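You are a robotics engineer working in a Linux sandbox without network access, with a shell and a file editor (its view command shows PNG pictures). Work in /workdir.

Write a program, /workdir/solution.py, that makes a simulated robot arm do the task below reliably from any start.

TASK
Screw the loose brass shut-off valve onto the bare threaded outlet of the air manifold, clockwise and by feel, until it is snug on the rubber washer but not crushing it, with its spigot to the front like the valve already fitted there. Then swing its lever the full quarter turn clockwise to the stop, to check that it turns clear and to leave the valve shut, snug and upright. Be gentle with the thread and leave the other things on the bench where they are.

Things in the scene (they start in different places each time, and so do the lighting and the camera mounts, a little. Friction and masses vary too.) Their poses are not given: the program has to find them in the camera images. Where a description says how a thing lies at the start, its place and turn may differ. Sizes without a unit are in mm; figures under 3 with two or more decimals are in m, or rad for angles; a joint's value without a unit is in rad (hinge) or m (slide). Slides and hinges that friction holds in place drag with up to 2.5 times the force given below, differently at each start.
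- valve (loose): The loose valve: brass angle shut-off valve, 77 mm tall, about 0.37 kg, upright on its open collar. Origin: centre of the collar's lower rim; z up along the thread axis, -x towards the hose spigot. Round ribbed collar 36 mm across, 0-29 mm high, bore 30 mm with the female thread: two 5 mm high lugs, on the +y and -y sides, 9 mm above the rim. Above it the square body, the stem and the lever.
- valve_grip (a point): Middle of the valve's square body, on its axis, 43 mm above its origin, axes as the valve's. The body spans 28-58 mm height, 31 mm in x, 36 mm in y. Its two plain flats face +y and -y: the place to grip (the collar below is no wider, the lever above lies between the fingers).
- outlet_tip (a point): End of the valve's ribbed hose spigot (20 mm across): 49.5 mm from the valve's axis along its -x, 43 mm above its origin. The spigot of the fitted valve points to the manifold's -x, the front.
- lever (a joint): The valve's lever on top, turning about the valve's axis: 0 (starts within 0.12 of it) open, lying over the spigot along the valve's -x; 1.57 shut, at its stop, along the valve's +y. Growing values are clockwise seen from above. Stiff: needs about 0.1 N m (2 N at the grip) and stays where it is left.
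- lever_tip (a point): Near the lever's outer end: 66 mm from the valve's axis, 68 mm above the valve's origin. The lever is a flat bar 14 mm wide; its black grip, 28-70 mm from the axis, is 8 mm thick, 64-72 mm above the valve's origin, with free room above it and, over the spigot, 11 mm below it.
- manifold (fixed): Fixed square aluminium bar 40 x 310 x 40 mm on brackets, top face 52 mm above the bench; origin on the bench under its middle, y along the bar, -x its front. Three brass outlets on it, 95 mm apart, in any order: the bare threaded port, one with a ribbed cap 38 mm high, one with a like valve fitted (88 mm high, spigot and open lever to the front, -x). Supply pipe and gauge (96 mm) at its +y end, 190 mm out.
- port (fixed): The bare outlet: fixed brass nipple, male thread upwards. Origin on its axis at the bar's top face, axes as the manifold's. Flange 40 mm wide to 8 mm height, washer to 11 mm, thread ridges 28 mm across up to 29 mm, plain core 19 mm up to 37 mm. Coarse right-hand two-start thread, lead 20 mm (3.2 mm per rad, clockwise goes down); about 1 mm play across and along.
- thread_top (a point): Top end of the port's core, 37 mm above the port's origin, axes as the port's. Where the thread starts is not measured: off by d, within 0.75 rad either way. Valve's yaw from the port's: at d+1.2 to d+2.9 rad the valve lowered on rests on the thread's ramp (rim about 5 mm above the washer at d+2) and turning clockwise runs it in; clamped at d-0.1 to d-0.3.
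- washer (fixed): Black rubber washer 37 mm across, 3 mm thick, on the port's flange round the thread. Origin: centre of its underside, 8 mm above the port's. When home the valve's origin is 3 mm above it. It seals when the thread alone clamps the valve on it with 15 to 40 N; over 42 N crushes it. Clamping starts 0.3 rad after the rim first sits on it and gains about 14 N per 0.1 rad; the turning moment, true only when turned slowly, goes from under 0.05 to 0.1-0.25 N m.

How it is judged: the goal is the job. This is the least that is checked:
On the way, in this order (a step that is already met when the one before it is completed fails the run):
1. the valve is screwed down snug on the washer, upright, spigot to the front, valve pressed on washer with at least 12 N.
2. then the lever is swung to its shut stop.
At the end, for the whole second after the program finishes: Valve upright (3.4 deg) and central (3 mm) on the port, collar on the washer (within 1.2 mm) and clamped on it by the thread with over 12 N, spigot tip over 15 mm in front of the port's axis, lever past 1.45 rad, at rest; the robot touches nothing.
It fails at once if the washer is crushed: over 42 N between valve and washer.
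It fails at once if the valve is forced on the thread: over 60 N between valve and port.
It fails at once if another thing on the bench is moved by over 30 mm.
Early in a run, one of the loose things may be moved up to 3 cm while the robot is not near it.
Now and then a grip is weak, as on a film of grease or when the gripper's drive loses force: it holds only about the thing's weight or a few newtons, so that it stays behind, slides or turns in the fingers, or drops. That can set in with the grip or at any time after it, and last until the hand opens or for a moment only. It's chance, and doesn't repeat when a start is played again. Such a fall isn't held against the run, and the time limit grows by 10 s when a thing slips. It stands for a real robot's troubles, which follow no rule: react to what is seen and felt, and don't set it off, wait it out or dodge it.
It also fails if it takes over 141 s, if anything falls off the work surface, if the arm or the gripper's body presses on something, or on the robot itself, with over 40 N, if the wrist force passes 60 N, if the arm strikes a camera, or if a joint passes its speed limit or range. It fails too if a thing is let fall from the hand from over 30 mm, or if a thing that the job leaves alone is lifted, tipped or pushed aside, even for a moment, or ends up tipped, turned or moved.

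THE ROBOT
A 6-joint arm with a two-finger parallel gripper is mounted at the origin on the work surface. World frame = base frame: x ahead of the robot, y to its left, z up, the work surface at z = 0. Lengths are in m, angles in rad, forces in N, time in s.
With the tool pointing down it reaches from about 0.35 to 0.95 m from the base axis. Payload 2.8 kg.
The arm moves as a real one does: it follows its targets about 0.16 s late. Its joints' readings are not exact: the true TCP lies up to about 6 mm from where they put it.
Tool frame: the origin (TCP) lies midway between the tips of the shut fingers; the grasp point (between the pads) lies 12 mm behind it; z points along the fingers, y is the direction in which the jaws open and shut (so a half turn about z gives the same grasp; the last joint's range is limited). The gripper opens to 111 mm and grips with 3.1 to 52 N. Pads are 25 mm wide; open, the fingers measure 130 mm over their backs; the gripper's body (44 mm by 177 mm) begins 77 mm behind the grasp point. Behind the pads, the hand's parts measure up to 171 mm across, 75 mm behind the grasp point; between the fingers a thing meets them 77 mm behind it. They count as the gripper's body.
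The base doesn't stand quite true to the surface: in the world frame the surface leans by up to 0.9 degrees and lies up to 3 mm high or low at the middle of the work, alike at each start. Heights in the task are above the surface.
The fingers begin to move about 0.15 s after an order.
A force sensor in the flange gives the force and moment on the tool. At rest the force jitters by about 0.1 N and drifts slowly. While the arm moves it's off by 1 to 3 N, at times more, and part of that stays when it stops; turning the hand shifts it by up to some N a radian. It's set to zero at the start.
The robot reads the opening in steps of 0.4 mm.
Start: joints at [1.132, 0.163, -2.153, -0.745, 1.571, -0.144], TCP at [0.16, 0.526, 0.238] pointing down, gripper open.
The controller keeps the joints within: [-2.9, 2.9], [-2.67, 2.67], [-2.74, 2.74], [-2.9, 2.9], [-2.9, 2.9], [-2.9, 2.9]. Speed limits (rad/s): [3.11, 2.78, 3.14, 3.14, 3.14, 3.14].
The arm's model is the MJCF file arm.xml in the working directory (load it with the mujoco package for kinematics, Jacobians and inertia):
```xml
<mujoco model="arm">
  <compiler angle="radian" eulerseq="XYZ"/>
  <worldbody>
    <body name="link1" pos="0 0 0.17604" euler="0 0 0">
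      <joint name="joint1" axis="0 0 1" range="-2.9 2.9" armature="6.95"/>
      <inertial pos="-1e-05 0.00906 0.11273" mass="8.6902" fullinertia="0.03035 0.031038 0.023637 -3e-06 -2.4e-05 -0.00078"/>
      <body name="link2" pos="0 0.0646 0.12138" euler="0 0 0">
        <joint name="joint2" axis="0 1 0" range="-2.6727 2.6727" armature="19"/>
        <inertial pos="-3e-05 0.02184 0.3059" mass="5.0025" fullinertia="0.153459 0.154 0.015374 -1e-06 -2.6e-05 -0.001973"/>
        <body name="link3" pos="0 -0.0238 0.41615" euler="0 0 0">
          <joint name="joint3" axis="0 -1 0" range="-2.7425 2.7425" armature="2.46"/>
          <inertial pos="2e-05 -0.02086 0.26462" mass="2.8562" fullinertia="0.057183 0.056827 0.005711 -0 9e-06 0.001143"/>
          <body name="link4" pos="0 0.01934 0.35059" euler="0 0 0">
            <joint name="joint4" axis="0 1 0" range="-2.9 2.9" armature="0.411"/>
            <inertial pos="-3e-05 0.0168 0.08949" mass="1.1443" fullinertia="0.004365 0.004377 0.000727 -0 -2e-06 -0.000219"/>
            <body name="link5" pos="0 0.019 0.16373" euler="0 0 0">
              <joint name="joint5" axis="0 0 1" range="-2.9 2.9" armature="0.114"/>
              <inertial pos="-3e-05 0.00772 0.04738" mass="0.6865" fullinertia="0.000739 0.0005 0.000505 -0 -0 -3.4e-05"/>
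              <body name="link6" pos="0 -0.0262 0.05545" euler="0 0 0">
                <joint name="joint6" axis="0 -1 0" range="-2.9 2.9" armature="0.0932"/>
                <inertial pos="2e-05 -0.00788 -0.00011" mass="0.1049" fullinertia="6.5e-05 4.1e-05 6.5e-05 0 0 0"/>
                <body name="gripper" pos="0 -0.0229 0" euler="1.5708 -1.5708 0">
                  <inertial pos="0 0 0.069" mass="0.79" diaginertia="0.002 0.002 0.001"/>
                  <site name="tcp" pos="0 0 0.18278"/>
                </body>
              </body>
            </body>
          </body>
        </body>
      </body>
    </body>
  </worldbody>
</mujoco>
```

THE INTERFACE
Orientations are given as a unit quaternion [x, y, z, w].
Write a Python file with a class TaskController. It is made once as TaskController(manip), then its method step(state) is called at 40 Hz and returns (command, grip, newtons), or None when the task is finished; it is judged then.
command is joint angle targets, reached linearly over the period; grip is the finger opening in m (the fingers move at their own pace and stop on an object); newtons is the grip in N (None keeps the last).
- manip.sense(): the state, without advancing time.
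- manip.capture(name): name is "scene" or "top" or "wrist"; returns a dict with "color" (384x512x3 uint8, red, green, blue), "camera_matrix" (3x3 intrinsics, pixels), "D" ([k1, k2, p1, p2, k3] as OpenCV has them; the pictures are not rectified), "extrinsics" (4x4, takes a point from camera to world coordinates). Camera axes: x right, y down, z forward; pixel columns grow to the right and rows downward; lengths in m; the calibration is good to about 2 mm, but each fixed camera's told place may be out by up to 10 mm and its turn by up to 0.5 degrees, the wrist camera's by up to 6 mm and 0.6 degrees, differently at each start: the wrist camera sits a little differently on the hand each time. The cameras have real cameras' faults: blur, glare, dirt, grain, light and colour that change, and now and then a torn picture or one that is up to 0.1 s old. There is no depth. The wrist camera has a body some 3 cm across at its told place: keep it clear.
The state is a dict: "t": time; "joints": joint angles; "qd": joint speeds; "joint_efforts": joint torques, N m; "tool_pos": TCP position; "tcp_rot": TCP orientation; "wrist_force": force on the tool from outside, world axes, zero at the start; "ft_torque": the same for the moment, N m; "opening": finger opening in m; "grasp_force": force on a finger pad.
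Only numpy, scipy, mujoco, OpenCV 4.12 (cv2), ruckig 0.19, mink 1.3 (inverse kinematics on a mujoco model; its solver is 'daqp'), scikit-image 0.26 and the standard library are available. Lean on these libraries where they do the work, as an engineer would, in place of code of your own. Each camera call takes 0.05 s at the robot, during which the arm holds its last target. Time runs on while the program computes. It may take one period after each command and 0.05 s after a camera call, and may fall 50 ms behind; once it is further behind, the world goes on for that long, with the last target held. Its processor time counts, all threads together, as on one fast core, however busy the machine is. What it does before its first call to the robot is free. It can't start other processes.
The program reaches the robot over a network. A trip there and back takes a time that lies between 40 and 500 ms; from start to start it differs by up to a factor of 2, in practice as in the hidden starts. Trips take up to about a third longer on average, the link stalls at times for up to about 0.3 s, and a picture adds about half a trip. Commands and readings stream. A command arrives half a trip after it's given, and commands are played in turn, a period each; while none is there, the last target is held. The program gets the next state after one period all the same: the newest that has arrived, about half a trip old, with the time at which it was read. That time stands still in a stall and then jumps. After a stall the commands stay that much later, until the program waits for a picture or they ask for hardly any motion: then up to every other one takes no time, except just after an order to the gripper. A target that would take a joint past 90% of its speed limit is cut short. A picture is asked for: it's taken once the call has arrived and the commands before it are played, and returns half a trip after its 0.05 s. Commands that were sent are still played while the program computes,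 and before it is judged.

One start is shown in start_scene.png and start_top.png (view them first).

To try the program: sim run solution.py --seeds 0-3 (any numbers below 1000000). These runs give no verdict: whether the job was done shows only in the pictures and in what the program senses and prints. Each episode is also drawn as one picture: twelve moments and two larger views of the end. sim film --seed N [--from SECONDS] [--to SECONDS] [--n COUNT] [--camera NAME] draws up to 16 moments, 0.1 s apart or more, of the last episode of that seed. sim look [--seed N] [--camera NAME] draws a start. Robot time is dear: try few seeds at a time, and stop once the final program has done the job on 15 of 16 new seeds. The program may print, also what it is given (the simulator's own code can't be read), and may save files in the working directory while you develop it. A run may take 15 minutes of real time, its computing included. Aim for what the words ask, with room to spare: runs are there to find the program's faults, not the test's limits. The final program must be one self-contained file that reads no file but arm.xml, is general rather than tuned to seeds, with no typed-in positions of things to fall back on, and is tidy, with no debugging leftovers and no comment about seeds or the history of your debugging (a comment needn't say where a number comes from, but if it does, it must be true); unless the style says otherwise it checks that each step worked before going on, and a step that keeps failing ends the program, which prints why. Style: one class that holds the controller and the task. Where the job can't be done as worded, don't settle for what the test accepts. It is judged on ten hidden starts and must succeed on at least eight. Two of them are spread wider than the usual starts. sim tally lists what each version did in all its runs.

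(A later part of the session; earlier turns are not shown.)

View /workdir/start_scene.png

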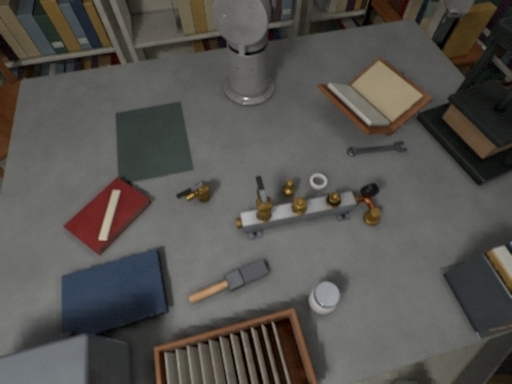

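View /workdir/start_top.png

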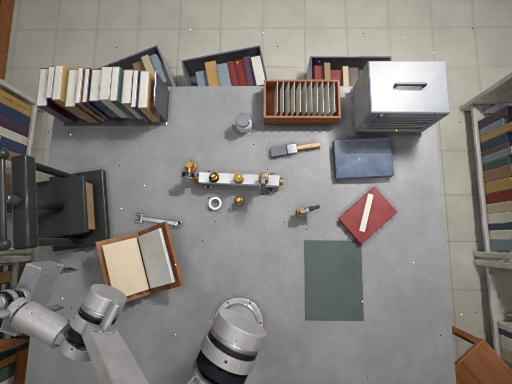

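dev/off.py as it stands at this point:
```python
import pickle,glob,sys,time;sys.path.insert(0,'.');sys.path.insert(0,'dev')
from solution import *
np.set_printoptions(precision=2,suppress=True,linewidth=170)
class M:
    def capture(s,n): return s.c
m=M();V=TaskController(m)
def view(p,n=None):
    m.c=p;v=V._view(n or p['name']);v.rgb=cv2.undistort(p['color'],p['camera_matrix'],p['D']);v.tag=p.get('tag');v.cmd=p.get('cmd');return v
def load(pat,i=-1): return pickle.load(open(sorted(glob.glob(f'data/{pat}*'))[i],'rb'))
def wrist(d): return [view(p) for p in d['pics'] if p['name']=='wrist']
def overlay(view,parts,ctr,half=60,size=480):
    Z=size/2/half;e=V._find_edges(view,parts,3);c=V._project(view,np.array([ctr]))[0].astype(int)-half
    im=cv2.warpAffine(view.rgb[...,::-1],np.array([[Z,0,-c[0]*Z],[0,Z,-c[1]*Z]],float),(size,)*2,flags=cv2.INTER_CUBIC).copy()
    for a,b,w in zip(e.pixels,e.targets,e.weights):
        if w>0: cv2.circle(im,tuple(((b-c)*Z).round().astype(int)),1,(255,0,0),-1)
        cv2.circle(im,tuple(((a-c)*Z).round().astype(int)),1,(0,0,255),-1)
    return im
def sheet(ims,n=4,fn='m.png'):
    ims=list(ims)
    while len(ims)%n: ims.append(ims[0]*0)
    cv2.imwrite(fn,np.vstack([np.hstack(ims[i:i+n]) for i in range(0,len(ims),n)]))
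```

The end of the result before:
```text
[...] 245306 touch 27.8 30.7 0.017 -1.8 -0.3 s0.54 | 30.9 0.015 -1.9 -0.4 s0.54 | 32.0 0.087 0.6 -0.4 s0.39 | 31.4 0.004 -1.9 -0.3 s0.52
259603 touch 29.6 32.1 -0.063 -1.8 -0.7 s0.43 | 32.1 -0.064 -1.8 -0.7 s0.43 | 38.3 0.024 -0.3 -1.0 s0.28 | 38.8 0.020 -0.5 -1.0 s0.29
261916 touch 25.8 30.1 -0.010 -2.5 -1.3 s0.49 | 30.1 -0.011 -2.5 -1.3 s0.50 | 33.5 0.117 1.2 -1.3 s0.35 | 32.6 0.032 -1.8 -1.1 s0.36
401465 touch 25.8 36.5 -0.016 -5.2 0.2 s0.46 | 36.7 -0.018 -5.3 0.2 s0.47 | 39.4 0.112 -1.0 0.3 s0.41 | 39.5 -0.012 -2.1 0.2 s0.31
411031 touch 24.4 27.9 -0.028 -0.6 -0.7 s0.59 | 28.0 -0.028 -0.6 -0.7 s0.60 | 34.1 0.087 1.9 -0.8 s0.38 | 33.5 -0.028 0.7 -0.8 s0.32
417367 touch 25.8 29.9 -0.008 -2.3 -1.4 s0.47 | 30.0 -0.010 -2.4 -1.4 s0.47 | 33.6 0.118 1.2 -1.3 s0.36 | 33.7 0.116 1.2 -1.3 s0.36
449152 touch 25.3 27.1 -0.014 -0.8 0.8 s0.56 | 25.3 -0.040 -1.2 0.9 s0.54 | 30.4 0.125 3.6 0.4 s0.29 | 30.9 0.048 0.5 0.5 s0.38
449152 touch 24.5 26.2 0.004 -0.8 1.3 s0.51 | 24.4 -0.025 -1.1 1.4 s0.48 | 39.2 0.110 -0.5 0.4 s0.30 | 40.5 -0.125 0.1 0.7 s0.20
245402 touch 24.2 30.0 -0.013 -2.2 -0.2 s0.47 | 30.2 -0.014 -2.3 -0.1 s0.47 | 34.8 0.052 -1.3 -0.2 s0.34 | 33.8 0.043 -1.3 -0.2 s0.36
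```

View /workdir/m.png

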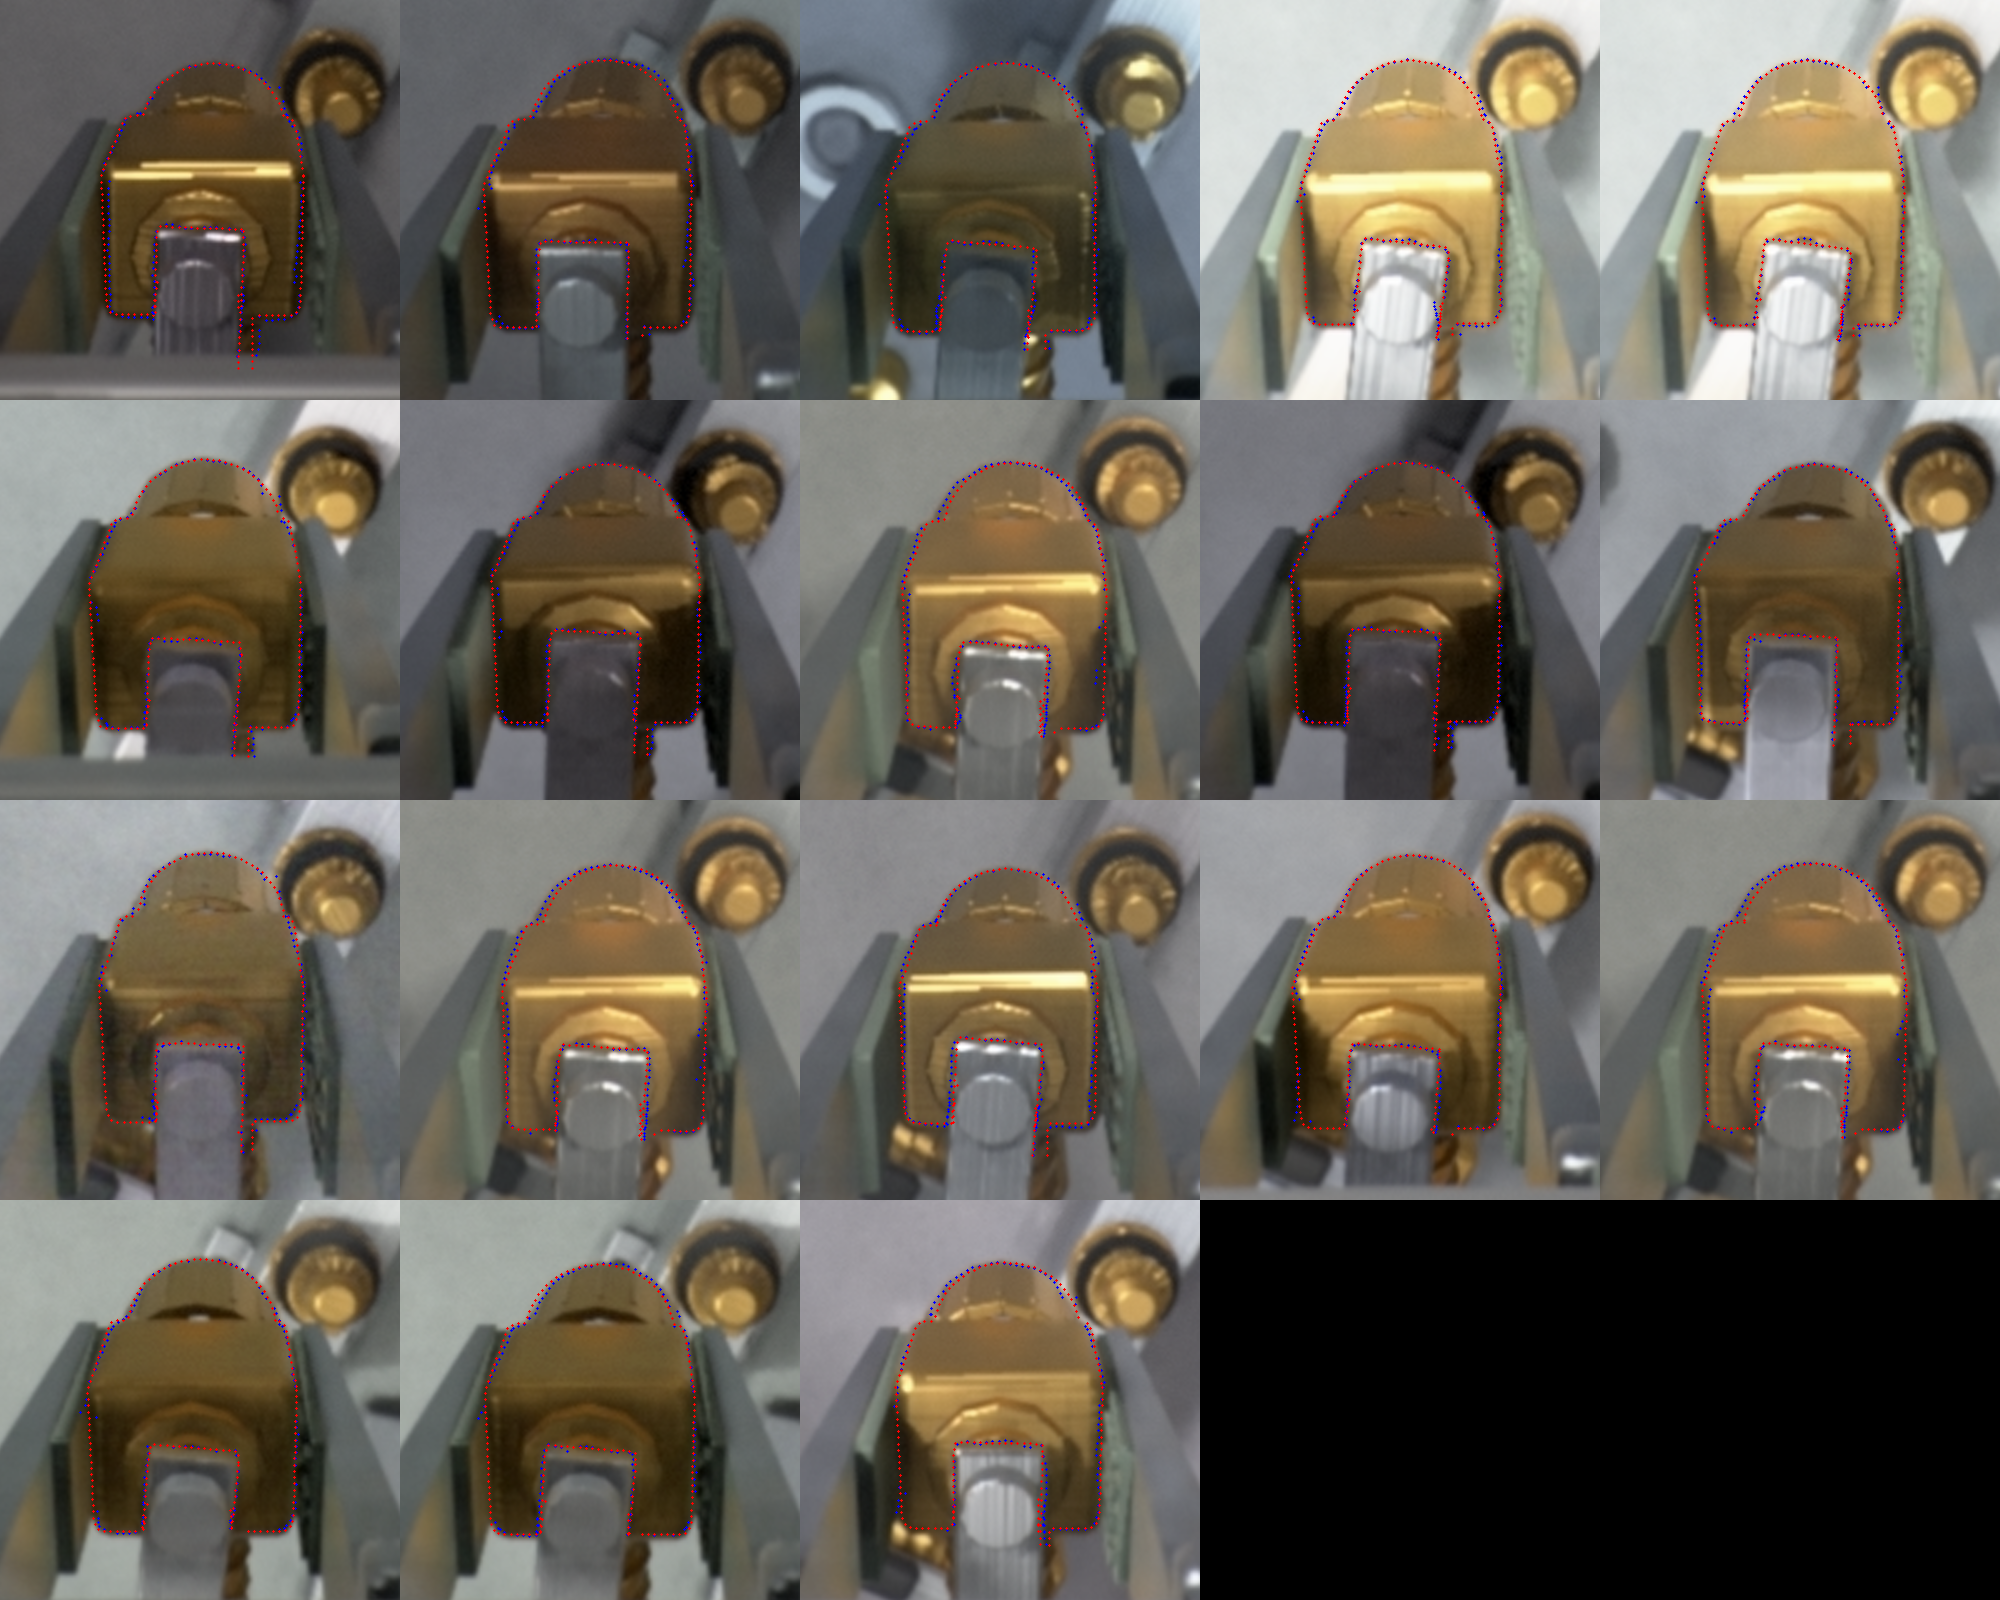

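```bash
cd /workdir && python - <<'E'
import pickle,glob,numpy as np,itertools
np.set_printoptions(precision=2,suppress=True,linewidth=170)
for f in sorted(glob.glob('data/r_*'))[-14:]:
    d=pickle.load(open(f,'rb'));L=d['log']
    for i in range(1,len(L)-8):
        if '_regrip/_grip' in L[i-1]['tag'] and '_regrip' not in L[i]['tag']:
            w=np.mean([l['w'] for l in L[i+3:i+8]],0);y=L[i]['pose'][3];s=np.array([-w[4],w[3]])/.228
            left=np.array([-np.sin(y),np.cos(y)]);ah=np.array([np.cos(y),np.sin(y)])
            print(f[-10:-4],'t %.0f'%L[i]['t'],'side y %.1f x %.1f  Fy %.1f Fx %.1f Fz %.1f'%(s@left,s@ah,w[:2]@left,w[:2]@ah,w[2]),'open %.1f'%(L[i+6]['opening']*1e3),'yaw-base %.2f'%(y-L[i]['joints'][0]))
    C=[l for l in L if '_probe' in l['tag']]
    if C:
        t=np.array([l['t'] for l in L]);q=np.array([l['q'] for l in L]);j=np.array([l['joints'] for l in L]);m=np.array(['_centre' in l['tag'] for l in L])
        best=min(range(10,40),key=lambda k:np.abs(np.roll(q,k,0)-j)[m][:,4:].mean()+np.abs(np.roll(q,k,0)-j)[m][:,0].mean())
        e=(np.roll(q,best,0)-j)[m]*1e3
        print('     lag',best,'err mrad mean',e.mean(0),'sd',e.std(0))
E
```

```text
052076 t 63 side y -1.2 x 0.8  Fy -1.4 Fx 0.8 Fz 1.1 open 35.9 yaw-base -0.86
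     lag 23 err mrad mean [-0.11  0.01 -0.19 -0.11 -0.    0.07] sd [0.94 1.15 1.52 1.4  0.08 0.57]
070354 t 70 side y -0.4 x 0.7  Fy -0.1 Fx 0.7 Fz 1.9 open 35.9 yaw-base 0.83
     lag 39 err mrad mean [-0.06 -0.43 -0.58 -0.01 -0.08 -0.04] sd [1.43 1.83 3.92 2.43 0.84 0.83]
071441 t 81 side y 0.4 x 1.7  Fy 1.6 Fx 1.6 Fz 2.9 open 35.9 yaw-base 0.86
071441 t 89 side y 9.2 x -2.0  Fy 9.7 Fx -2.6 Fz 7.7 open 35.9 yaw-base 0.67
     lag 32 err mrad mean [ 0.01 -0.2  -0.2   0.06 -0.05  0.04] sd [1.85 1.38 2.32 1.85 0.9  0.85]
084165 t 72 side y 0.0 x -0.8  Fy 0.2 Fx -1.1 Fz -2.2 open 35.9 yaw-base -0.18
084165 t 79 side y 0.6 x 0.3  Fy 1.4 Fx 0.3 Fz 1.2 open 35.9 yaw-base -0.40
     lag 35 err mrad mean [-0.03 -0.16 -0.24  0.12 -0.02  0.08] sd [1.51 1.16 1.97 1.72 0.58 0.69]
242474 t 79 side y -0.8 x 0.4  Fy 0.3 Fx 0.6 Fz 0.4 open 35.9 yaw-base 0.87
     lag 32 err mrad mean [-0.03 -0.21 -0.26  0.06 -0.05  0.01] sd [1.9  1.49 2.17 1.79 0.84 0.89]
245306 t 66 side y 0.0 x -0.6  Fy 0.4 Fx -0.6 Fz 0.3 open 35.9 yaw-base -0.53
     lag 32 err mrad mean [-0.09 -0.33 -0.3   0.13  0.   -0.01] sd [1.96 1.48 2.13 1.86 0.67 0.93]
259603 t 66 side y 1.0 x -0.5  Fy 1.2 Fx -0.4 Fz 3.2 open 35.9 yaw-base -0.47
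259603 t 75 side y 0.6 x 1.0  Fy 0.5 Fx 1.2 Fz -1.2 open 35.9 yaw-base -0.79
259603 t 79 side y -4.9 x -1.7  Fy -5.0 Fx -1.4 Fz 3.5 open 35.9 yaw-base -0.80
     lag 36 err mrad mean [-0.04 -0.36 -0.49 -0.04 -0.11 -0.02] sd [1.67 1.75 3.39 2.3  0.84 0.96]
261916 t 69 side y 0.6 x 0.5  Fy 1.5 Fx 0.4 Fz 6.8 open 35.9 yaw-base -0.20
261916 t 78 side y -11.8 x -7.7  Fy -11.5 Fx -7.7 Fz 10.9 open 35.9 yaw-base -0.47
     lag 35 err mrad mean [ 0.02 -0.19 -0.28  0.11 -0.09  0.1 ] sd [1.63 1.22 2.07 1.76 0.72 0.73]
401465 t 66 side y 2.2 x -0.7  Fy 2.7 Fx -0.4 Fz -0.5 open 35.9 yaw-base 0.62
     lag 27 err mrad mean [ 0.25 -0.   -0.18 -0.11 -0.1   0.14] sd [1.77 1.37 1.95 1.86 0.61 0.8 ]
411031 t 66 side y 0.4 x -1.6  Fy 0.4 Fx -1.8 Fz -0.8 open 35.9 yaw-base -0.38
     lag 34 err mrad mean [ 0.03 -0.42 -0.58  0.11 -0.13  0.01] sd [1.56 1.89 4.46 2.78 0.69 0.79]
417367 t 69 side y -0.2 x 0.3  Fy 0.3 Fx 0.1 Fz 6.9 open 35.9 yaw-base -0.19
     lag 32 err mrad mean [ 0.2  -0.02 -0.1  -0.01 -0.11  0.26] sd [1.52 1.35 1.57 1.67 0.52 0.76]
449152 t 103 side y 0.5 x -0.3  Fy 1.1 Fx -0.8 Fz 1.0 open 35.9 yaw-base 0.19
     lag 24 err mrad mean [-0.17 -0.25 -0.38 -0.12  0.05 -0.11] sd [1.41 1.12 1.76 1.5  0.49 0.67]
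245402 t 68 side y 14.0 x -3.7  Fy 15.6 Fx -3.7 Fz 11.6 open 35.9 yaw-base 0.83
245402 t 77 side y 1.4 x -1.5  Fy 1.9 Fx -1.9 Fz 2.1 open 35.9 yaw-base 0.55
     lag 24 err mrad mean [ 0.08 -0.22 -0.48 -0.23 -0.06  0.13] sd [1.33 1.31 2.07 1.77 0.54 0.76]
```

```bash
cd /workdir && cat dev/t6.py; python dev/t6.py r 44 80
```

View /workdir/p.png

```text
import pickle,glob,numpy as np,cv2,sys
sys.path.insert(0,'dev');from plot import plot
d=pickle.load(open(sorted(glob.glob(f'data/{sys.argv[1]}_*'))[-1],'rb'))
L=[l for l in d['log'] if float(sys.argv[2])<l['t']<float(sys.argv[3])]
g=lambda k:np.array([l[k] for l in L]);t=g('t');z=lambda a:a-a[:8].mean(0)
q0=g('q')[0]
plot(t,[(f'j{j+1} mrad',1e3*(np.c_[g('joints')[:,j],g('q')[:,j]]-q0[j])) for j in range(6)]+[('eff',z(g('joint_efforts'))),('F',z(g('wrist_force')))],H=150)
```

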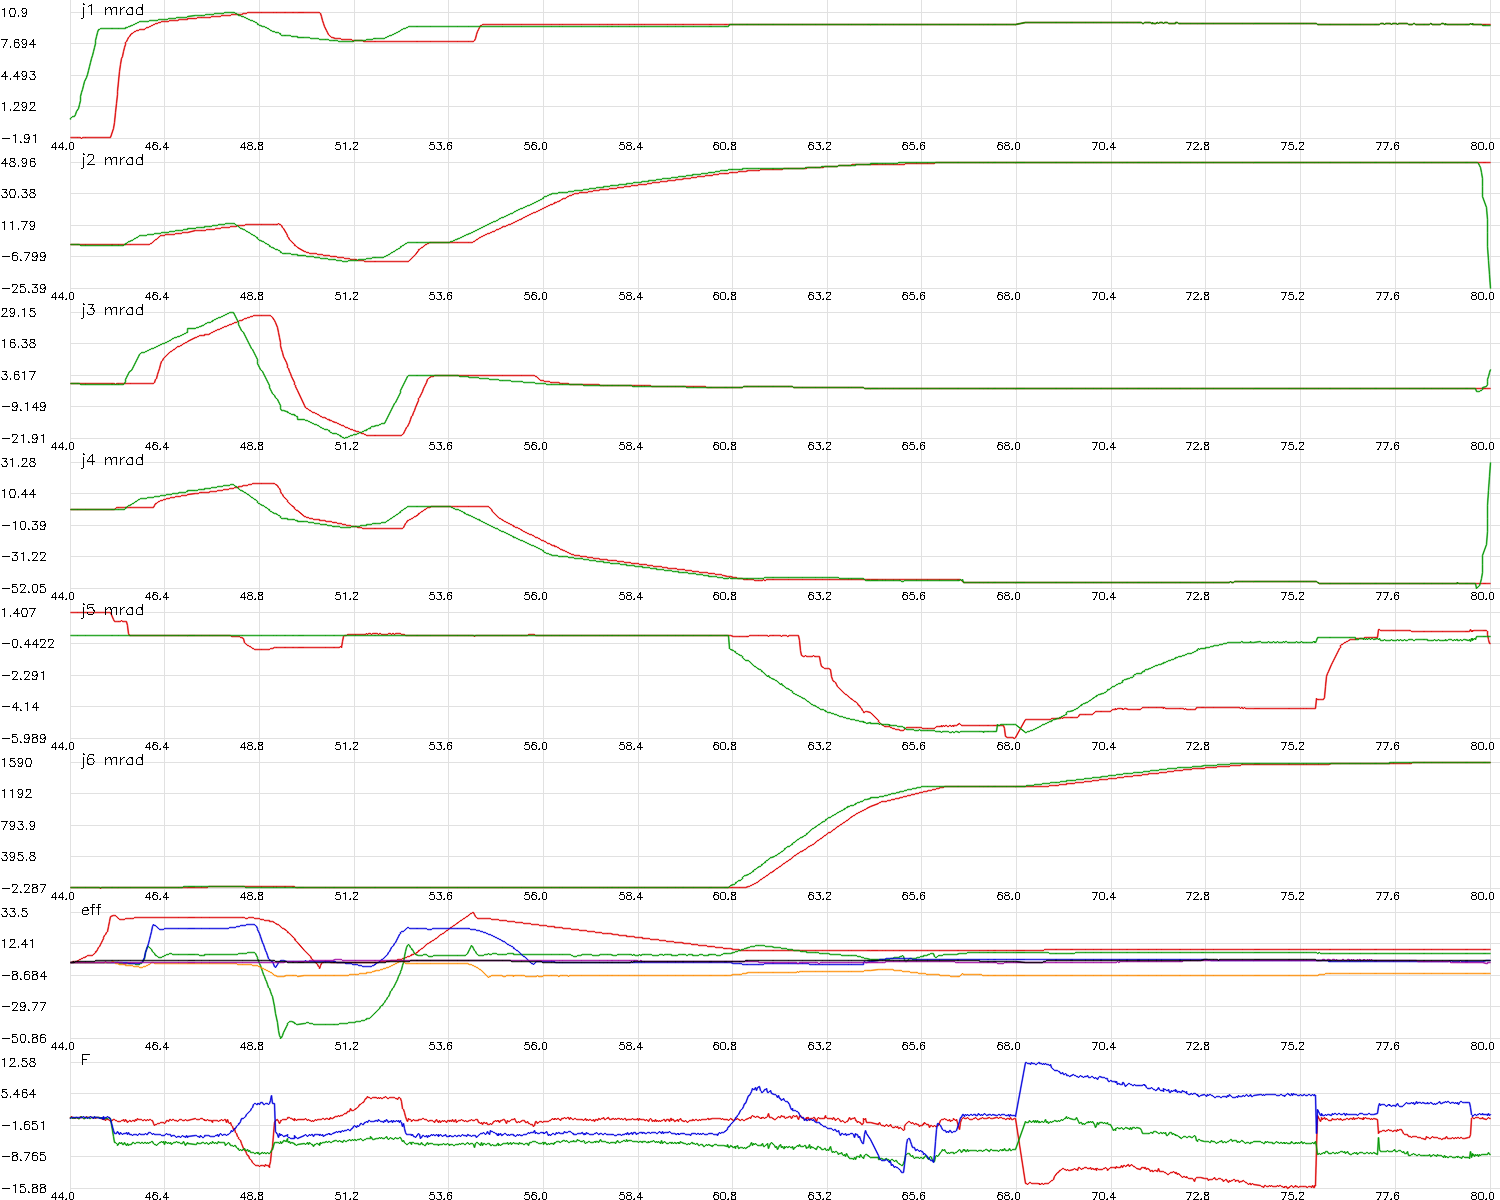

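```bash
cd /workdir && cat dev/t3.py; cat dev/explore0.py; ls data | grep -v '^r_' | head -30
```

```text
from off import *
V.note=lambda *a:print(*a,end=' ')
for f in sorted(glob.glob('data/e0*')):
    d=pickle.load(open(f,'rb'));vs=[view(d[n],n) for n in('top','scene')]
    V.manifold=V._search_manifold(vs,*WORK_AREA,np.arange(-np.pi,np.pi,.05));print(*[c[[0,1,3]] for c in V._search_valve(vs,*WORK_AREA)])
import numpy as np, pickle, time, os
class TaskController:
    def __init__(s, manip):
        s.m=manip
    def step(s, st):
        d={'st':st}
        for n in ('scene','top','wrist'):
            c=s.m.capture(n); d[n]=c
        pickle.dump(d,open(f'data/e0_{int(time.time()*1000)}.pkl','wb'))
        return None
e0_1799217426210.pkl
e0_1799217427822.pkl
e0_1799217427847.pkl
e0_1799217427918.pkl
e0_1799217430313.pkl
e0_1799217431823.pkl
e0_1799217433173.pkl
e0_1799217433198.pkl
e0_1799217435319.pkl
e0_1799217436498.pkl
e0_1799217437603.pkl
e0_1799217437753.pkl
e0_1799217439740.pkl
e0_1799217440581.pkl
e1_1799217245554.pkl
e2_1799217699189.pkl
held.pkl
```

```bash
cd /workdir && sim run dev/explore0.py --seeds 200-219 | tail -1; cat > dev/rank.py <<'E'
from off import *
S=[]
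for f in sorted(glob.glob('data/e0*')):
    d=pickle.load(open(f,'rb'));S.append((d['top'],d['scene']))
for f in sorted(glob.glob('data/r_*'))[-2:]:
    d=pickle.load(open(f,'rb'));S.append(d['pics'][:2])
pickle.dump(S,open('data/starts.pkl','wb'))
ims=[]
for k,(a,b) in enumerate(S):
    vs=[view(a,'top'),view(b,'scene')]
    V.manifold=V._search_manifold(vs,*WORK_AREA,np.arange(-np.pi,np.pi,.05));C=V._search_valve(vs,*WORK_AREA)
    print(k,V.manifold[[0,1,3]],*[c[[0,1,3]] for c in C])
    im=vs[0].rgb[...,::-1].copy()
    for c,col in zip(C,[(0,0,255),(0,255,0),(255,0,0)]):
        cv2.circle(im,tuple(V._project(vs[0],c[None,:3]+[0,0,.04])[0].astype(int)),16,col,1)
    cv2.line(im,*[tuple(V._project(vs[0],V._outlet(V.manifold,s)[None])[0].astype(int)) for s in(-1.7,1.7)],(0,255,255),1)
    ims.append(cv2.putText(im[60:300,50:460].copy(),str(k),(5,20),0,.7,(0,255,255),2))
sheet(ims,5)
E
python dev/rank.py
```

View /workdir/m.png

```text
20 run
0 [ 0.58  0.1  -0.24] [ 0.54 -0.16 -0.13] [0.79 0.34 1.57] [ 0.4  -0.06  2.62]
1 [ 0.56  0.12 -0.19] [ 0.5  -0.18 -3.14] [ 0.41 -0.04  1.18] [0.51 0.14 2.36]
2 [0.61 0.18 0.06] [ 0.55 -0.32  2.23] [0.55 0.22 2.36] [ 0.46 -0.05  0.65]
3 [0.62 0.2  0.06] [ 0.55 -0.27 -0.13] [0.77 0.35 2.09] [0.37 0.02 2.62]
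4 [ 0.7   0.01 -0.19] [ 0.61 -0.34 -1.05] [ 0.43  0.01 -3.14] [ 0.79  0.34 -1.18]
5 [ 0.56  0.1  -0.09] [ 0.44 -0.35  0.79] [ 0.78  0.34 -1.96] [0.49 0.53 3.01]
6 [ 0.51  0.24 -0.14] [ 0.45 -0.38 -0.65] [ 0.47 -0.05  0.13] [ 0.95  0.14 -1.57]
7 [ 0.61  0.02 -0.04] [ 0.51 -0.2   0.79] [ 0.78  0.35 -1.96] [0.27 0.26 1.18]
8 [0.56 0.08 0.11] [ 0.5  -0.37  0.65] [ 0.41 -0.05 -3.01] [0.79 0.33 1.96]
9 [0.65 0.1  0.11] [ 0.59 -0.16  1.18] [0.79 0.35 1.57] [ 0.42 -0.02  2.49]
10 [ 0.67 -0.02 -0.19] [ 0.43 -0.36  0.13] [ 0.44 -0.08 -3.01] [0.77 0.34 1.96]
11 [ 0.64  0.09 -0.14] [ 0.54 -0.18 -1.05] [ 0.78  0.35 -1.96] [ 0.41 -0.01 -1.57]
12 [ 0.54  0.24 -0.14] [ 0.61 -0.19  0.13] [ 0.51  0.37 -2.62] [ 0.4  -0.04 -1.18]
13 [ 0.69  0.08 -0.14] [ 0.44 -0.2   0.39] [ 0.44 -0.03  2.23] [ 0.95  0.14 -1.57]
14 [0.58 0.07 0.01] [ 0.45 -0.37 -0.79] [ 0.78  0.34 -1.83] [ 0.53  0.2  -2.36]
15 [ 0.6   0.12 -0.09] [ 0.38 -0.32  3.01] [ 0.59 -0.06 -1.96] [ 0.67 -0.28 -1.7 ]
16 [0.59 0.05 0.01] [ 0.45 -0.14 -2.75] [ 0.77  0.34 -1.96] [ 0.39 -0.04 -3.14]
17 [0.51 0.13 0.11] [ 0.47 -0.2  -0.39] [0.79 0.34 1.57] [ 0.44 -0.02 -1.96]
18 [ 0.55 -0.   -0.24] [ 0.41 -0.19 -2.88] [ 0.51 -0.18 -0.13] [ 0.43 -0.03  0.26]
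19 [ 0.63  0.01 -0.09] [ 0.4  -0.25  2.75] [0.42 0.02 3.01] [0.31 0.24 0.39]
20 [ 0.61  0.1  -0.14] [ 0.45 -0.18  2.88] [ 0.44 -0.03 -0.26] [0.95 0.12 1.57]
21 [0.68 0.04 0.16] [ 0.56 -0.25 -2.75] [0.61 0.16 2.49] [ 0.45 -0.08 -0.26]
22 [0.71 0.08 0.01] [ 0.45 -0.12 -1.83] [ 0.47 -0.02  1.57] [ 0.67 -0.33  0.52]
23 [ 0.63  0.02 -0.19] [ 0.55 -0.25  0.13] [ 0.79  0.33 -0.  ] [ 0.46 -0.01  2.75]
24 [0.65 0.08 0.06] [ 0.56 -0.27  0.39] [ 0.38 -0.08 -3.14] [ 0.59  0.2  -2.36]
25 [0.65 0.18 0.06] [0.59 0.22 2.23] [ 0.53 -0.13 -0.39] [ 0.4  -0.03 -0.  ]
26 [0.63 0.07 0.11] [ 0.58 -0.22  2.36] [ 0.95  0.12 -1.57] [ 0.44 -0.04  2.09]
27 [0.52 0.21 0.01] [ 0.48 -0.11 -0.52] [ 0.4  -0.03  2.09] [ 0.26  0.48 -2.88]
28 [0.57 0.19 0.21] [ 0.55 -0.15  2.23] [ 0.78  0.34 -1.83] [ 0.4  -0.03 -3.14]
29 [0.68 0.16 0.11] [ 0.54 -0.23  0.39] [ 0.27  0.52 -3.14] [0.27 0.26 1.18]
30 [0.55 0.19 0.06] [0.95 0.12 1.57] [ 0.36 -0.21  1.31] [ 0.43 -0.01  2.23]
31 [0.68 0.1  0.06] [ 0.53 -0.33  1.18] [ 0.44 -0.04 -3.01] [ 0.79  0.36 -1.05]
32 [0.65 0.12 0.06] [ 0.53 -0.19 -2.36] [0.27 0.26 1.44] [ 0.42 -0.03  0.92]
33 [0.66 0.2  0.21] [ 0.62 -0.18 -1.57] [ 0.58  0.33 -2.49] [ 0.44 -0.06 -3.01]
34 [ 0.65  0.17 -0.09] [ 0.57  0.52 -0.  ] [ 0.54 -0.12  2.88] [0.44 0.53 3.01]
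35 [0.63 0.13 0.16] [0.25 0.26 1.57] [ 0.5  -0.19 -3.14] [ 0.69 -0.3  -2.09]
```

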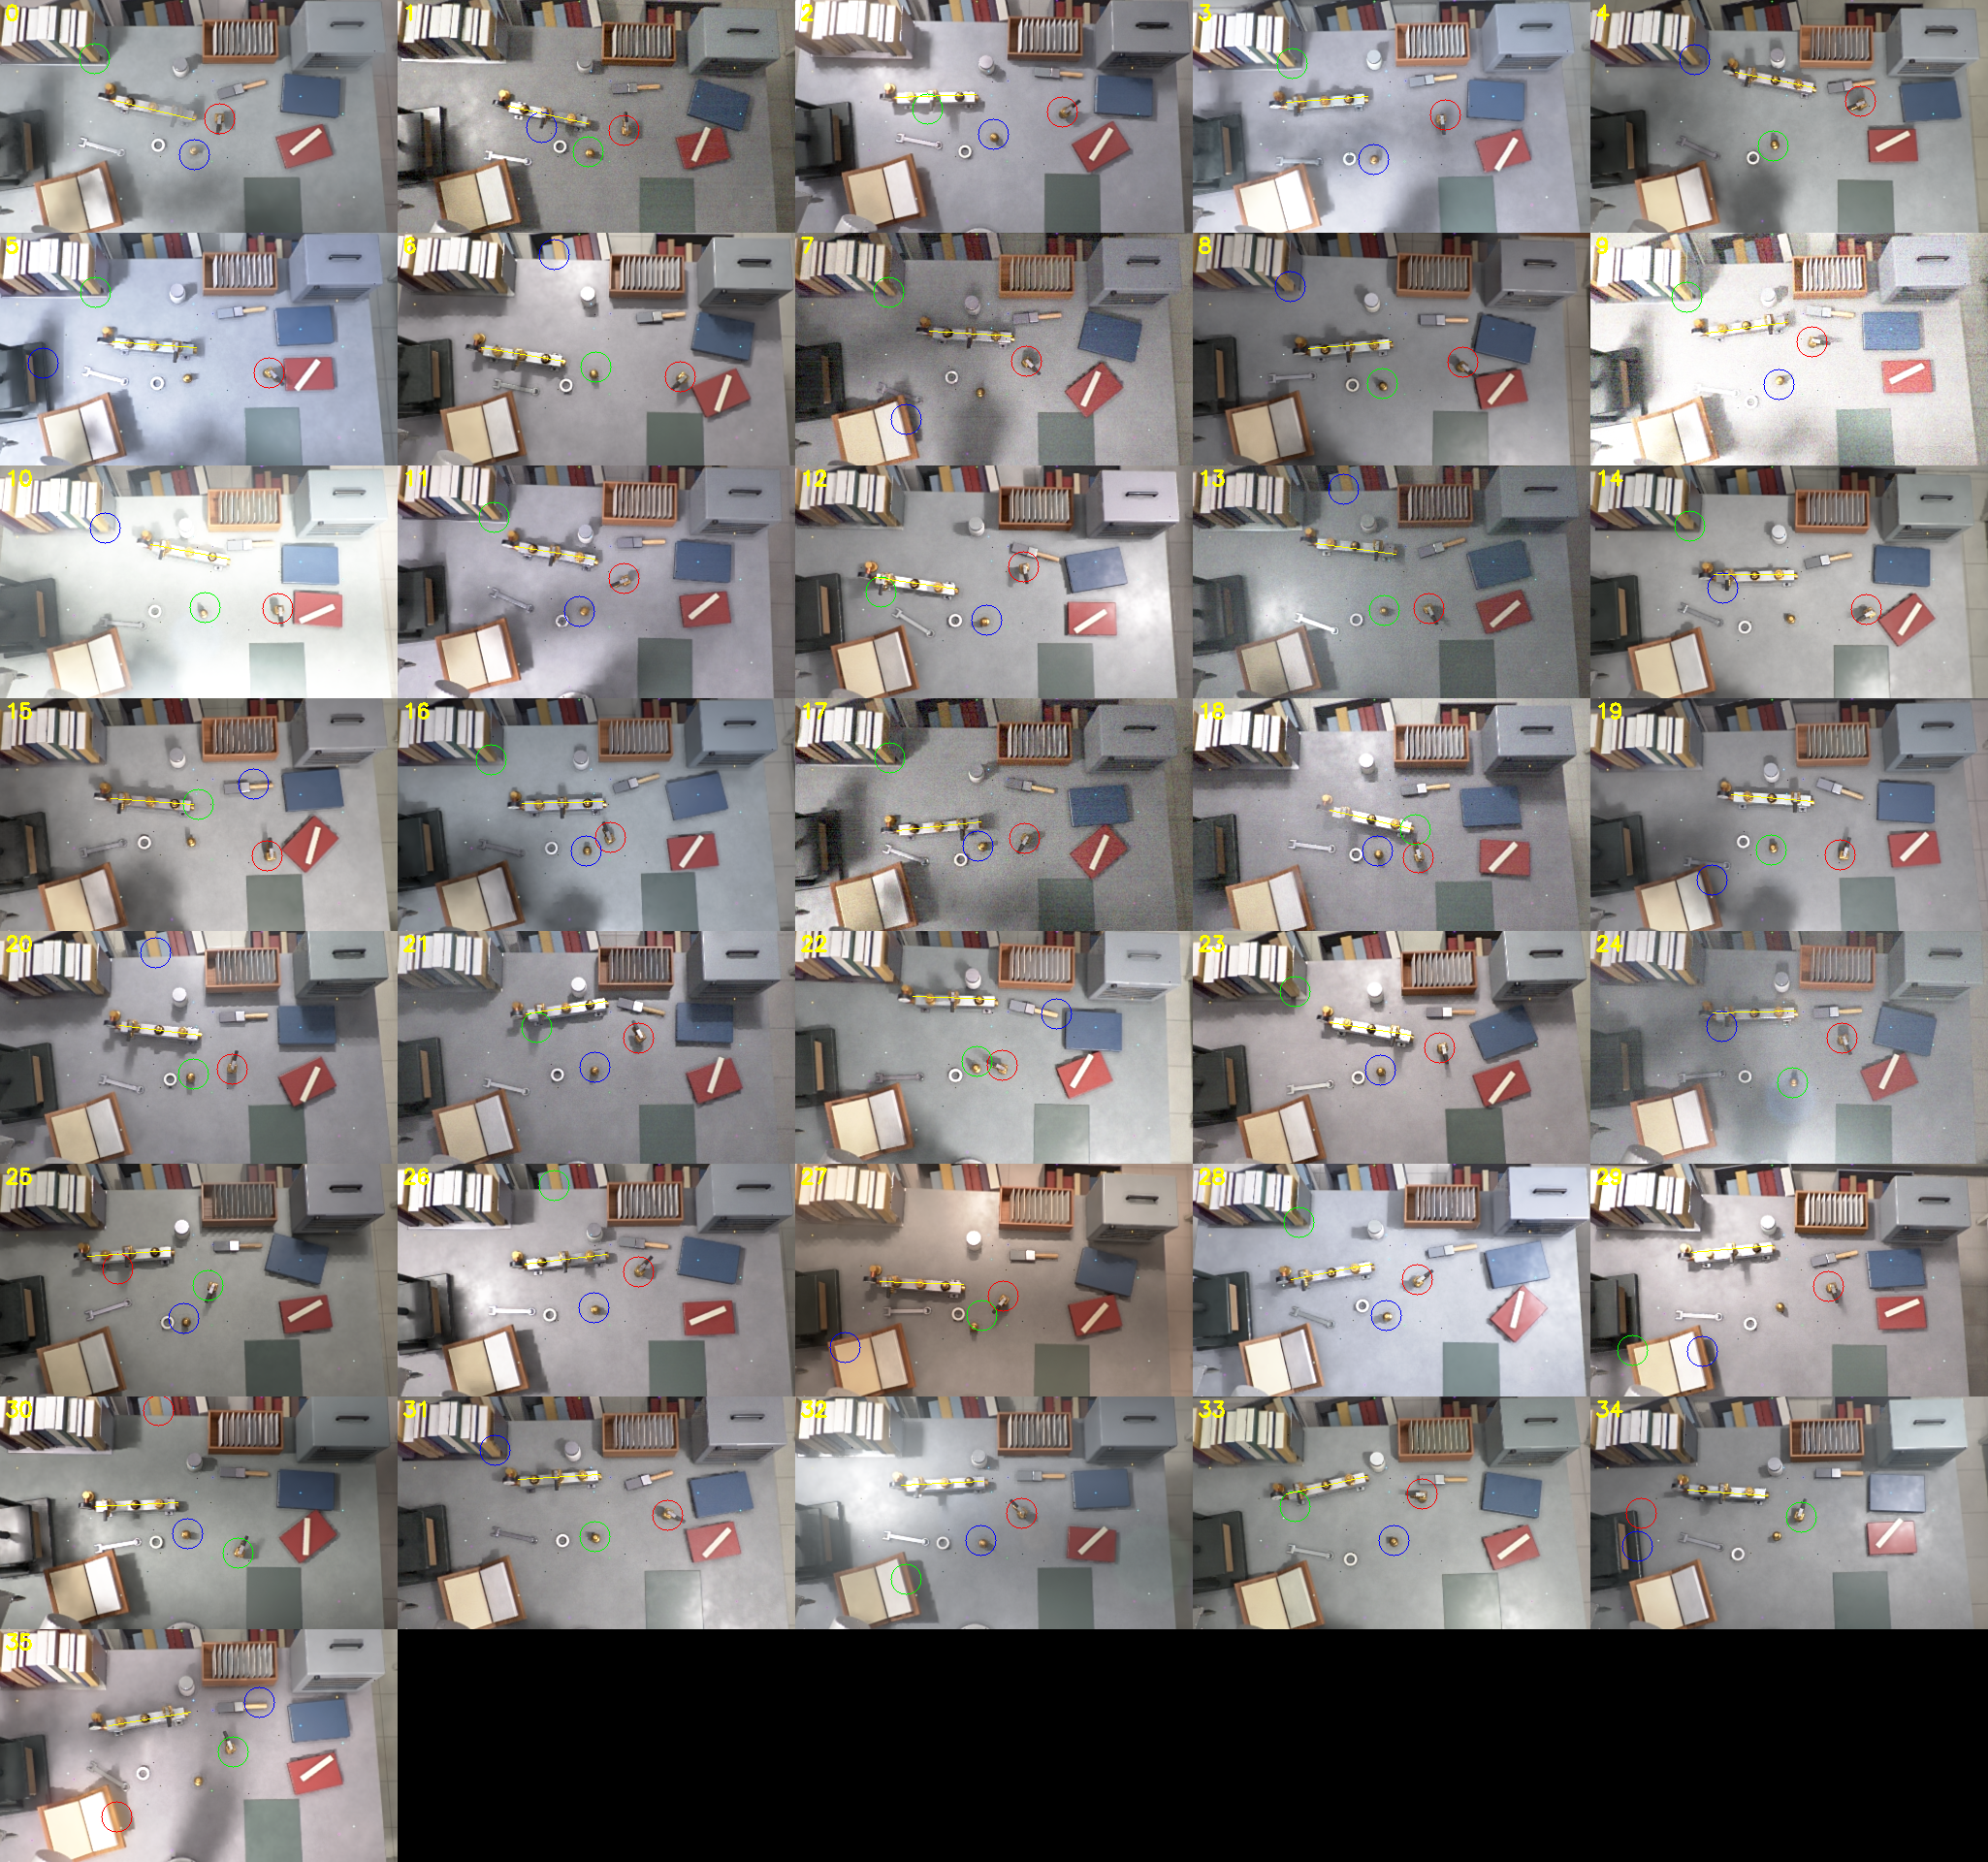

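```bash
cd /workdir && cat > dev/rank2.py <<'E'
from off import *
S=pickle.load(open('data/starts.pkl','rb'));xs,ys=WORK_AREA;cell=.004
blur=lambda p,s:cv2.GaussianBlur(p,(0,0),s/cell)
yaws=np.arange(-np.pi,np.pi,np.pi/24);R={}
for k,(a,b) in enumerate(S):
    vs=[view(a,'top'),view(b,'scene')]
    V.manifold=V._search_manifold(vs,xs,ys,np.arange(-np.pi,np.pi,.05));C=V._search_valve(vs,xs,ys)
    if k==0: TR=pickle.load(open('data/truth.pkl','rb')) if glob.glob('data/truth.pkl') else []
    if len(TR)<=k: TR.append(C[1 if k in(25,30,34,35) else 0])
    true=TR[k]
    grip=[(x,y,w/3) for x in(-.035,-.049,-.063) for y,w in((0,1),(-.016,-.5),(.016,-.5))]
    lv=[V._match_spots(blur(V._plan([v],'black',xs,ys,.069),.003),grip,cell,yaws) for v in vs]
    lever=np.sqrt((np.maximum(lv[0],0)+.02)*(np.maximum(lv[1],0)+.02)).max(0)
    sh=[np.log(V._plan([v],'grey',xs,ys,0)+.05) for v in vs];df=sh[0]-sh[1];tall=blur(abs(df-blur(df,.04)),.07)
    T=1/(1+(tall/.22)**6)
    B=V._brass_blobs(vs,xs,ys,.04);Bs=[V._brass_blobs([v],xs,ys,.04) for v in vs]
    br=V._plan(vs,'brass',xs,ys,.04)
    ring=np.maximum(blur(br,.06)*1.0-blur(br,.025)*(.025/.06)**2,0)
    dx,dy=xs[:,None]-V.manifold[0],ys[None]-V.manifold[1];c,s=V._heading(V.manifold[3]);ac,al=c*dx+s*dy,c*dy-s*dx
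    mask=((abs(ac)<.05)&(abs(al)<.18))|((abs(ac-.025)<.08)&(abs(al-.19)<.055))
    mask2=((abs(ac+.01)<.065)&(abs(al)<.18))|((abs(ac-.025)<.08)&(abs(al-.19)<.055))
    near=np.hypot(xs[:,None]-true[0],ys[None]-true[1])<.05
    G=Bs[0]*Bs[1]
    var={'old':B*lever*T*~mask,'geo':np.sqrt(G)*lever*T*~mask2,'prod':G*lever*T*~mask2,'prod noT':G*lever*~mask2,'min':np.minimum(*Bs)**2*lever*T*~mask2,
      'prod ring':G*lever*T*~mask2/(1+(ring/.05)**2),'prod l2':G*lever**2*T*~mask2,'prod l1.5':G*lever**1.5*T*~mask2,'prod l1.5 ring':G*lever**1.5*T*~mask2/(1+(ring/.05)**2)}
    for n,sc in var.items():
        f=sc*~near;i,j=np.unravel_index(f.argmax(),f.shape)
        R.setdefault(n,[]).append((sc[near].max()/f.max(),k,round(xs[i],2),round(ys[j],2)))
pickle.dump(TR,open('data/truth.pkl','wb'))
for n,r in R.items(): r.sort();print(n,'med %.2f'%r[len(r)//2][0],*['%.2f(%d %.2f %.2f)'%x for x in r[:7]])
E
python dev/rank2.py
```

```text
old med 2.91 0.74(30 0.95 0.12) 0.86(25 0.59 0.22) 0.92(34 0.57 0.52) 1.00(35 0.25 0.26) 1.18(22 0.47 -0.02) 1.33(9 0.79 0.35) 1.57(19 0.42 0.02)
geo med 3.47 0.00(15 0.29 0.43) 1.00(25 0.40 -0.03) 1.04(30 0.43 -0.01) 1.19(22 0.46 -0.02) 1.32(35 0.25 0.26) 1.47(3 0.38 0.01) 1.57(19 0.42 0.02)
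prod med 3.04 0.00(15 0.45 -0.03) 0.72(30 0.43 -0.01) 0.76(25 0.39 -0.03) 0.95(22 0.45 -0.02) 1.16(3 0.38 0.01) 1.22(4 0.43 0.00) 1.68(19 0.43 0.02)
prod noT med 3.04 0.00(15 0.29 0.43) 0.72(35 0.81 0.40) 0.72(30 0.43 -0.01) 0.76(25 0.39 -0.03) 0.94(22 0.45 -0.02) 1.16(3 0.38 0.01) 1.27(4 0.43 0.00)
min med 3.28 0.00(15 0.45 -0.04) 0.36(25 0.39 -0.03) 0.58(22 0.45 -0.01) 0.76(30 0.43 -0.01) 0.82(3 0.38 0.01) 1.05(4 0.44 0.00) 1.36(14 0.41 -0.07)
prod ring med 3.04 0.00(15 0.45 -0.03) 0.73(30 0.43 -0.01) 0.77(25 0.39 -0.03) 0.95(22 0.45 -0.02) 1.14(3 0.38 0.01) 1.19(4 0.44 0.00) 1.70(19 0.43 0.02)
prod l2 med 11.73 0.00(15 0.29 0.43) 0.70(30 0.26 0.47) 1.01(25 0.40 -0.03) 1.22(35 0.25 0.26) 1.40(22 0.46 -0.02) 2.14(3 0.38 0.01) 2.51(19 0.42 0.02)
prod l1.5 med 5.69 0.00(15 0.29 0.43) 0.87(25 0.40 -0.03) 0.88(30 0.43 -0.01) 1.18(22 0.45 -0.02) 1.58(3 0.38 0.01) 1.70(35 0.25 0.26) 2.04(4 0.43 0.01)
prod l1.5 ring med 5.73 0.00(15 0.45 -0.03) 0.87(25 0.40 -0.03) 0.89(30 0.43 -0.01) 1.19(22 0.45 -0.02) 1.55(3 0.38 0.01) 2.01(4 0.43 0.00) 2.15(19 0.42 0.02)
```

```bash
cd /workdir && python - <<'E'
s=open('dev/rank2.py').read()
a=s.index("    var={");b=s.index("    for n,sc in var")
s=s[:a]+'''    var={}
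    for e in (.02,.05,.1):
        for p in (.22,.18):
            var[f'floor {e} tall {p}']=(np.sqrt((Bs[0]+e)*(Bs[1]+e))-e)*lever*~mask2/(1+(tall/p)**6)
    if k in(15,25,30,35): print(k,[b[near].max() for b in Bs],[l[:,near].max() for l in lv],tall[near].mean())
'''+s[b:]
exec(s.replace('from off import *','import sys;sys.path.insert(0,"dev")\nfrom off import *'))
vs=[view(p,n) for k in (15,25,30) for p,n in zip(S[k],('top','scene'))]
sheet([v.rgb[...,::-1] for v in vs],2)
E
```

View /workdir/m.png

```text
15 [np.float32(0.545662), np.float32(0.0)] [np.float32(0.6506635), np.float32(0.23751257)] 0.119238384
25 [np.float32(0.29653287), np.float32(0.69651085)] [np.float32(0.6102478), np.float32(0.8408121)] 0.07724054
30 [np.float32(0.42211193), np.float32(0.6558575)] [np.float32(0.70635575), np.float32(0.56327397)] 0.0644928
35 [np.float32(0.59939015), np.float32(0.5744742)] [np.float32(0.5425606), np.float32(0.5277497)] 0.07068097
floor 0.02 tall 0.22 med 3.47 0.76(15 0.29 0.43) 1.01(25 0.40 -0.03) 1.04(30 0.43 -0.01) 1.19(22 0.46 -0.02) 1.30(35 0.25 0.26) 1.48(3 0.38 0.01) 1.57(19 0.42 0.02)
floor 0.02 tall 0.18 med 3.67 0.73(15 0.67 -0.29) 1.01(25 0.40 -0.03) 1.04(30 0.43 -0.01) 1.20(22 0.46 -0.02) 1.48(3 0.38 0.01) 1.49(19 0.42 0.02) 1.57(9 0.42 -0.02)
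floor 0.05 tall 0.22 med 3.47 1.02(25 0.40 -0.03) 1.04(30 0.43 -0.01) 1.07(15 0.29 0.43) 1.19(22 0.46 -0.02) 1.28(35 0.25 0.26) 1.50(3 0.38 0.01) 1.57(19 0.42 0.02)
floor 0.05 tall 0.18 med 3.68 1.02(25 0.40 -0.03) 1.03(15 0.67 -0.29) 1.04(30 0.43 -0.01) 1.20(22 0.46 -0.02) 1.49(19 0.42 0.02) 1.50(3 0.38 0.01) 1.56(9 0.42 -0.02)
floor 0.1 tall 0.22 med 3.47 1.03(25 0.40 -0.03) 1.04(30 0.43 -0.01) 1.19(22 0.46 -0.02) 1.26(35 0.25 0.26) 1.35(15 0.29 0.43) 1.52(3 0.38 0.01) 1.57(19 0.42 0.02)
floor 0.1 tall 0.18 med 3.69 1.03(25 0.40 -0.03) 1.04(30 0.43 -0.01) 1.20(22 0.46 -0.02) 1.29(15 0.67 -0.29) 1.49(19 0.42 0.02) 1.53(3 0.38 0.01) 1.56(9 0.42 -0.02)
```

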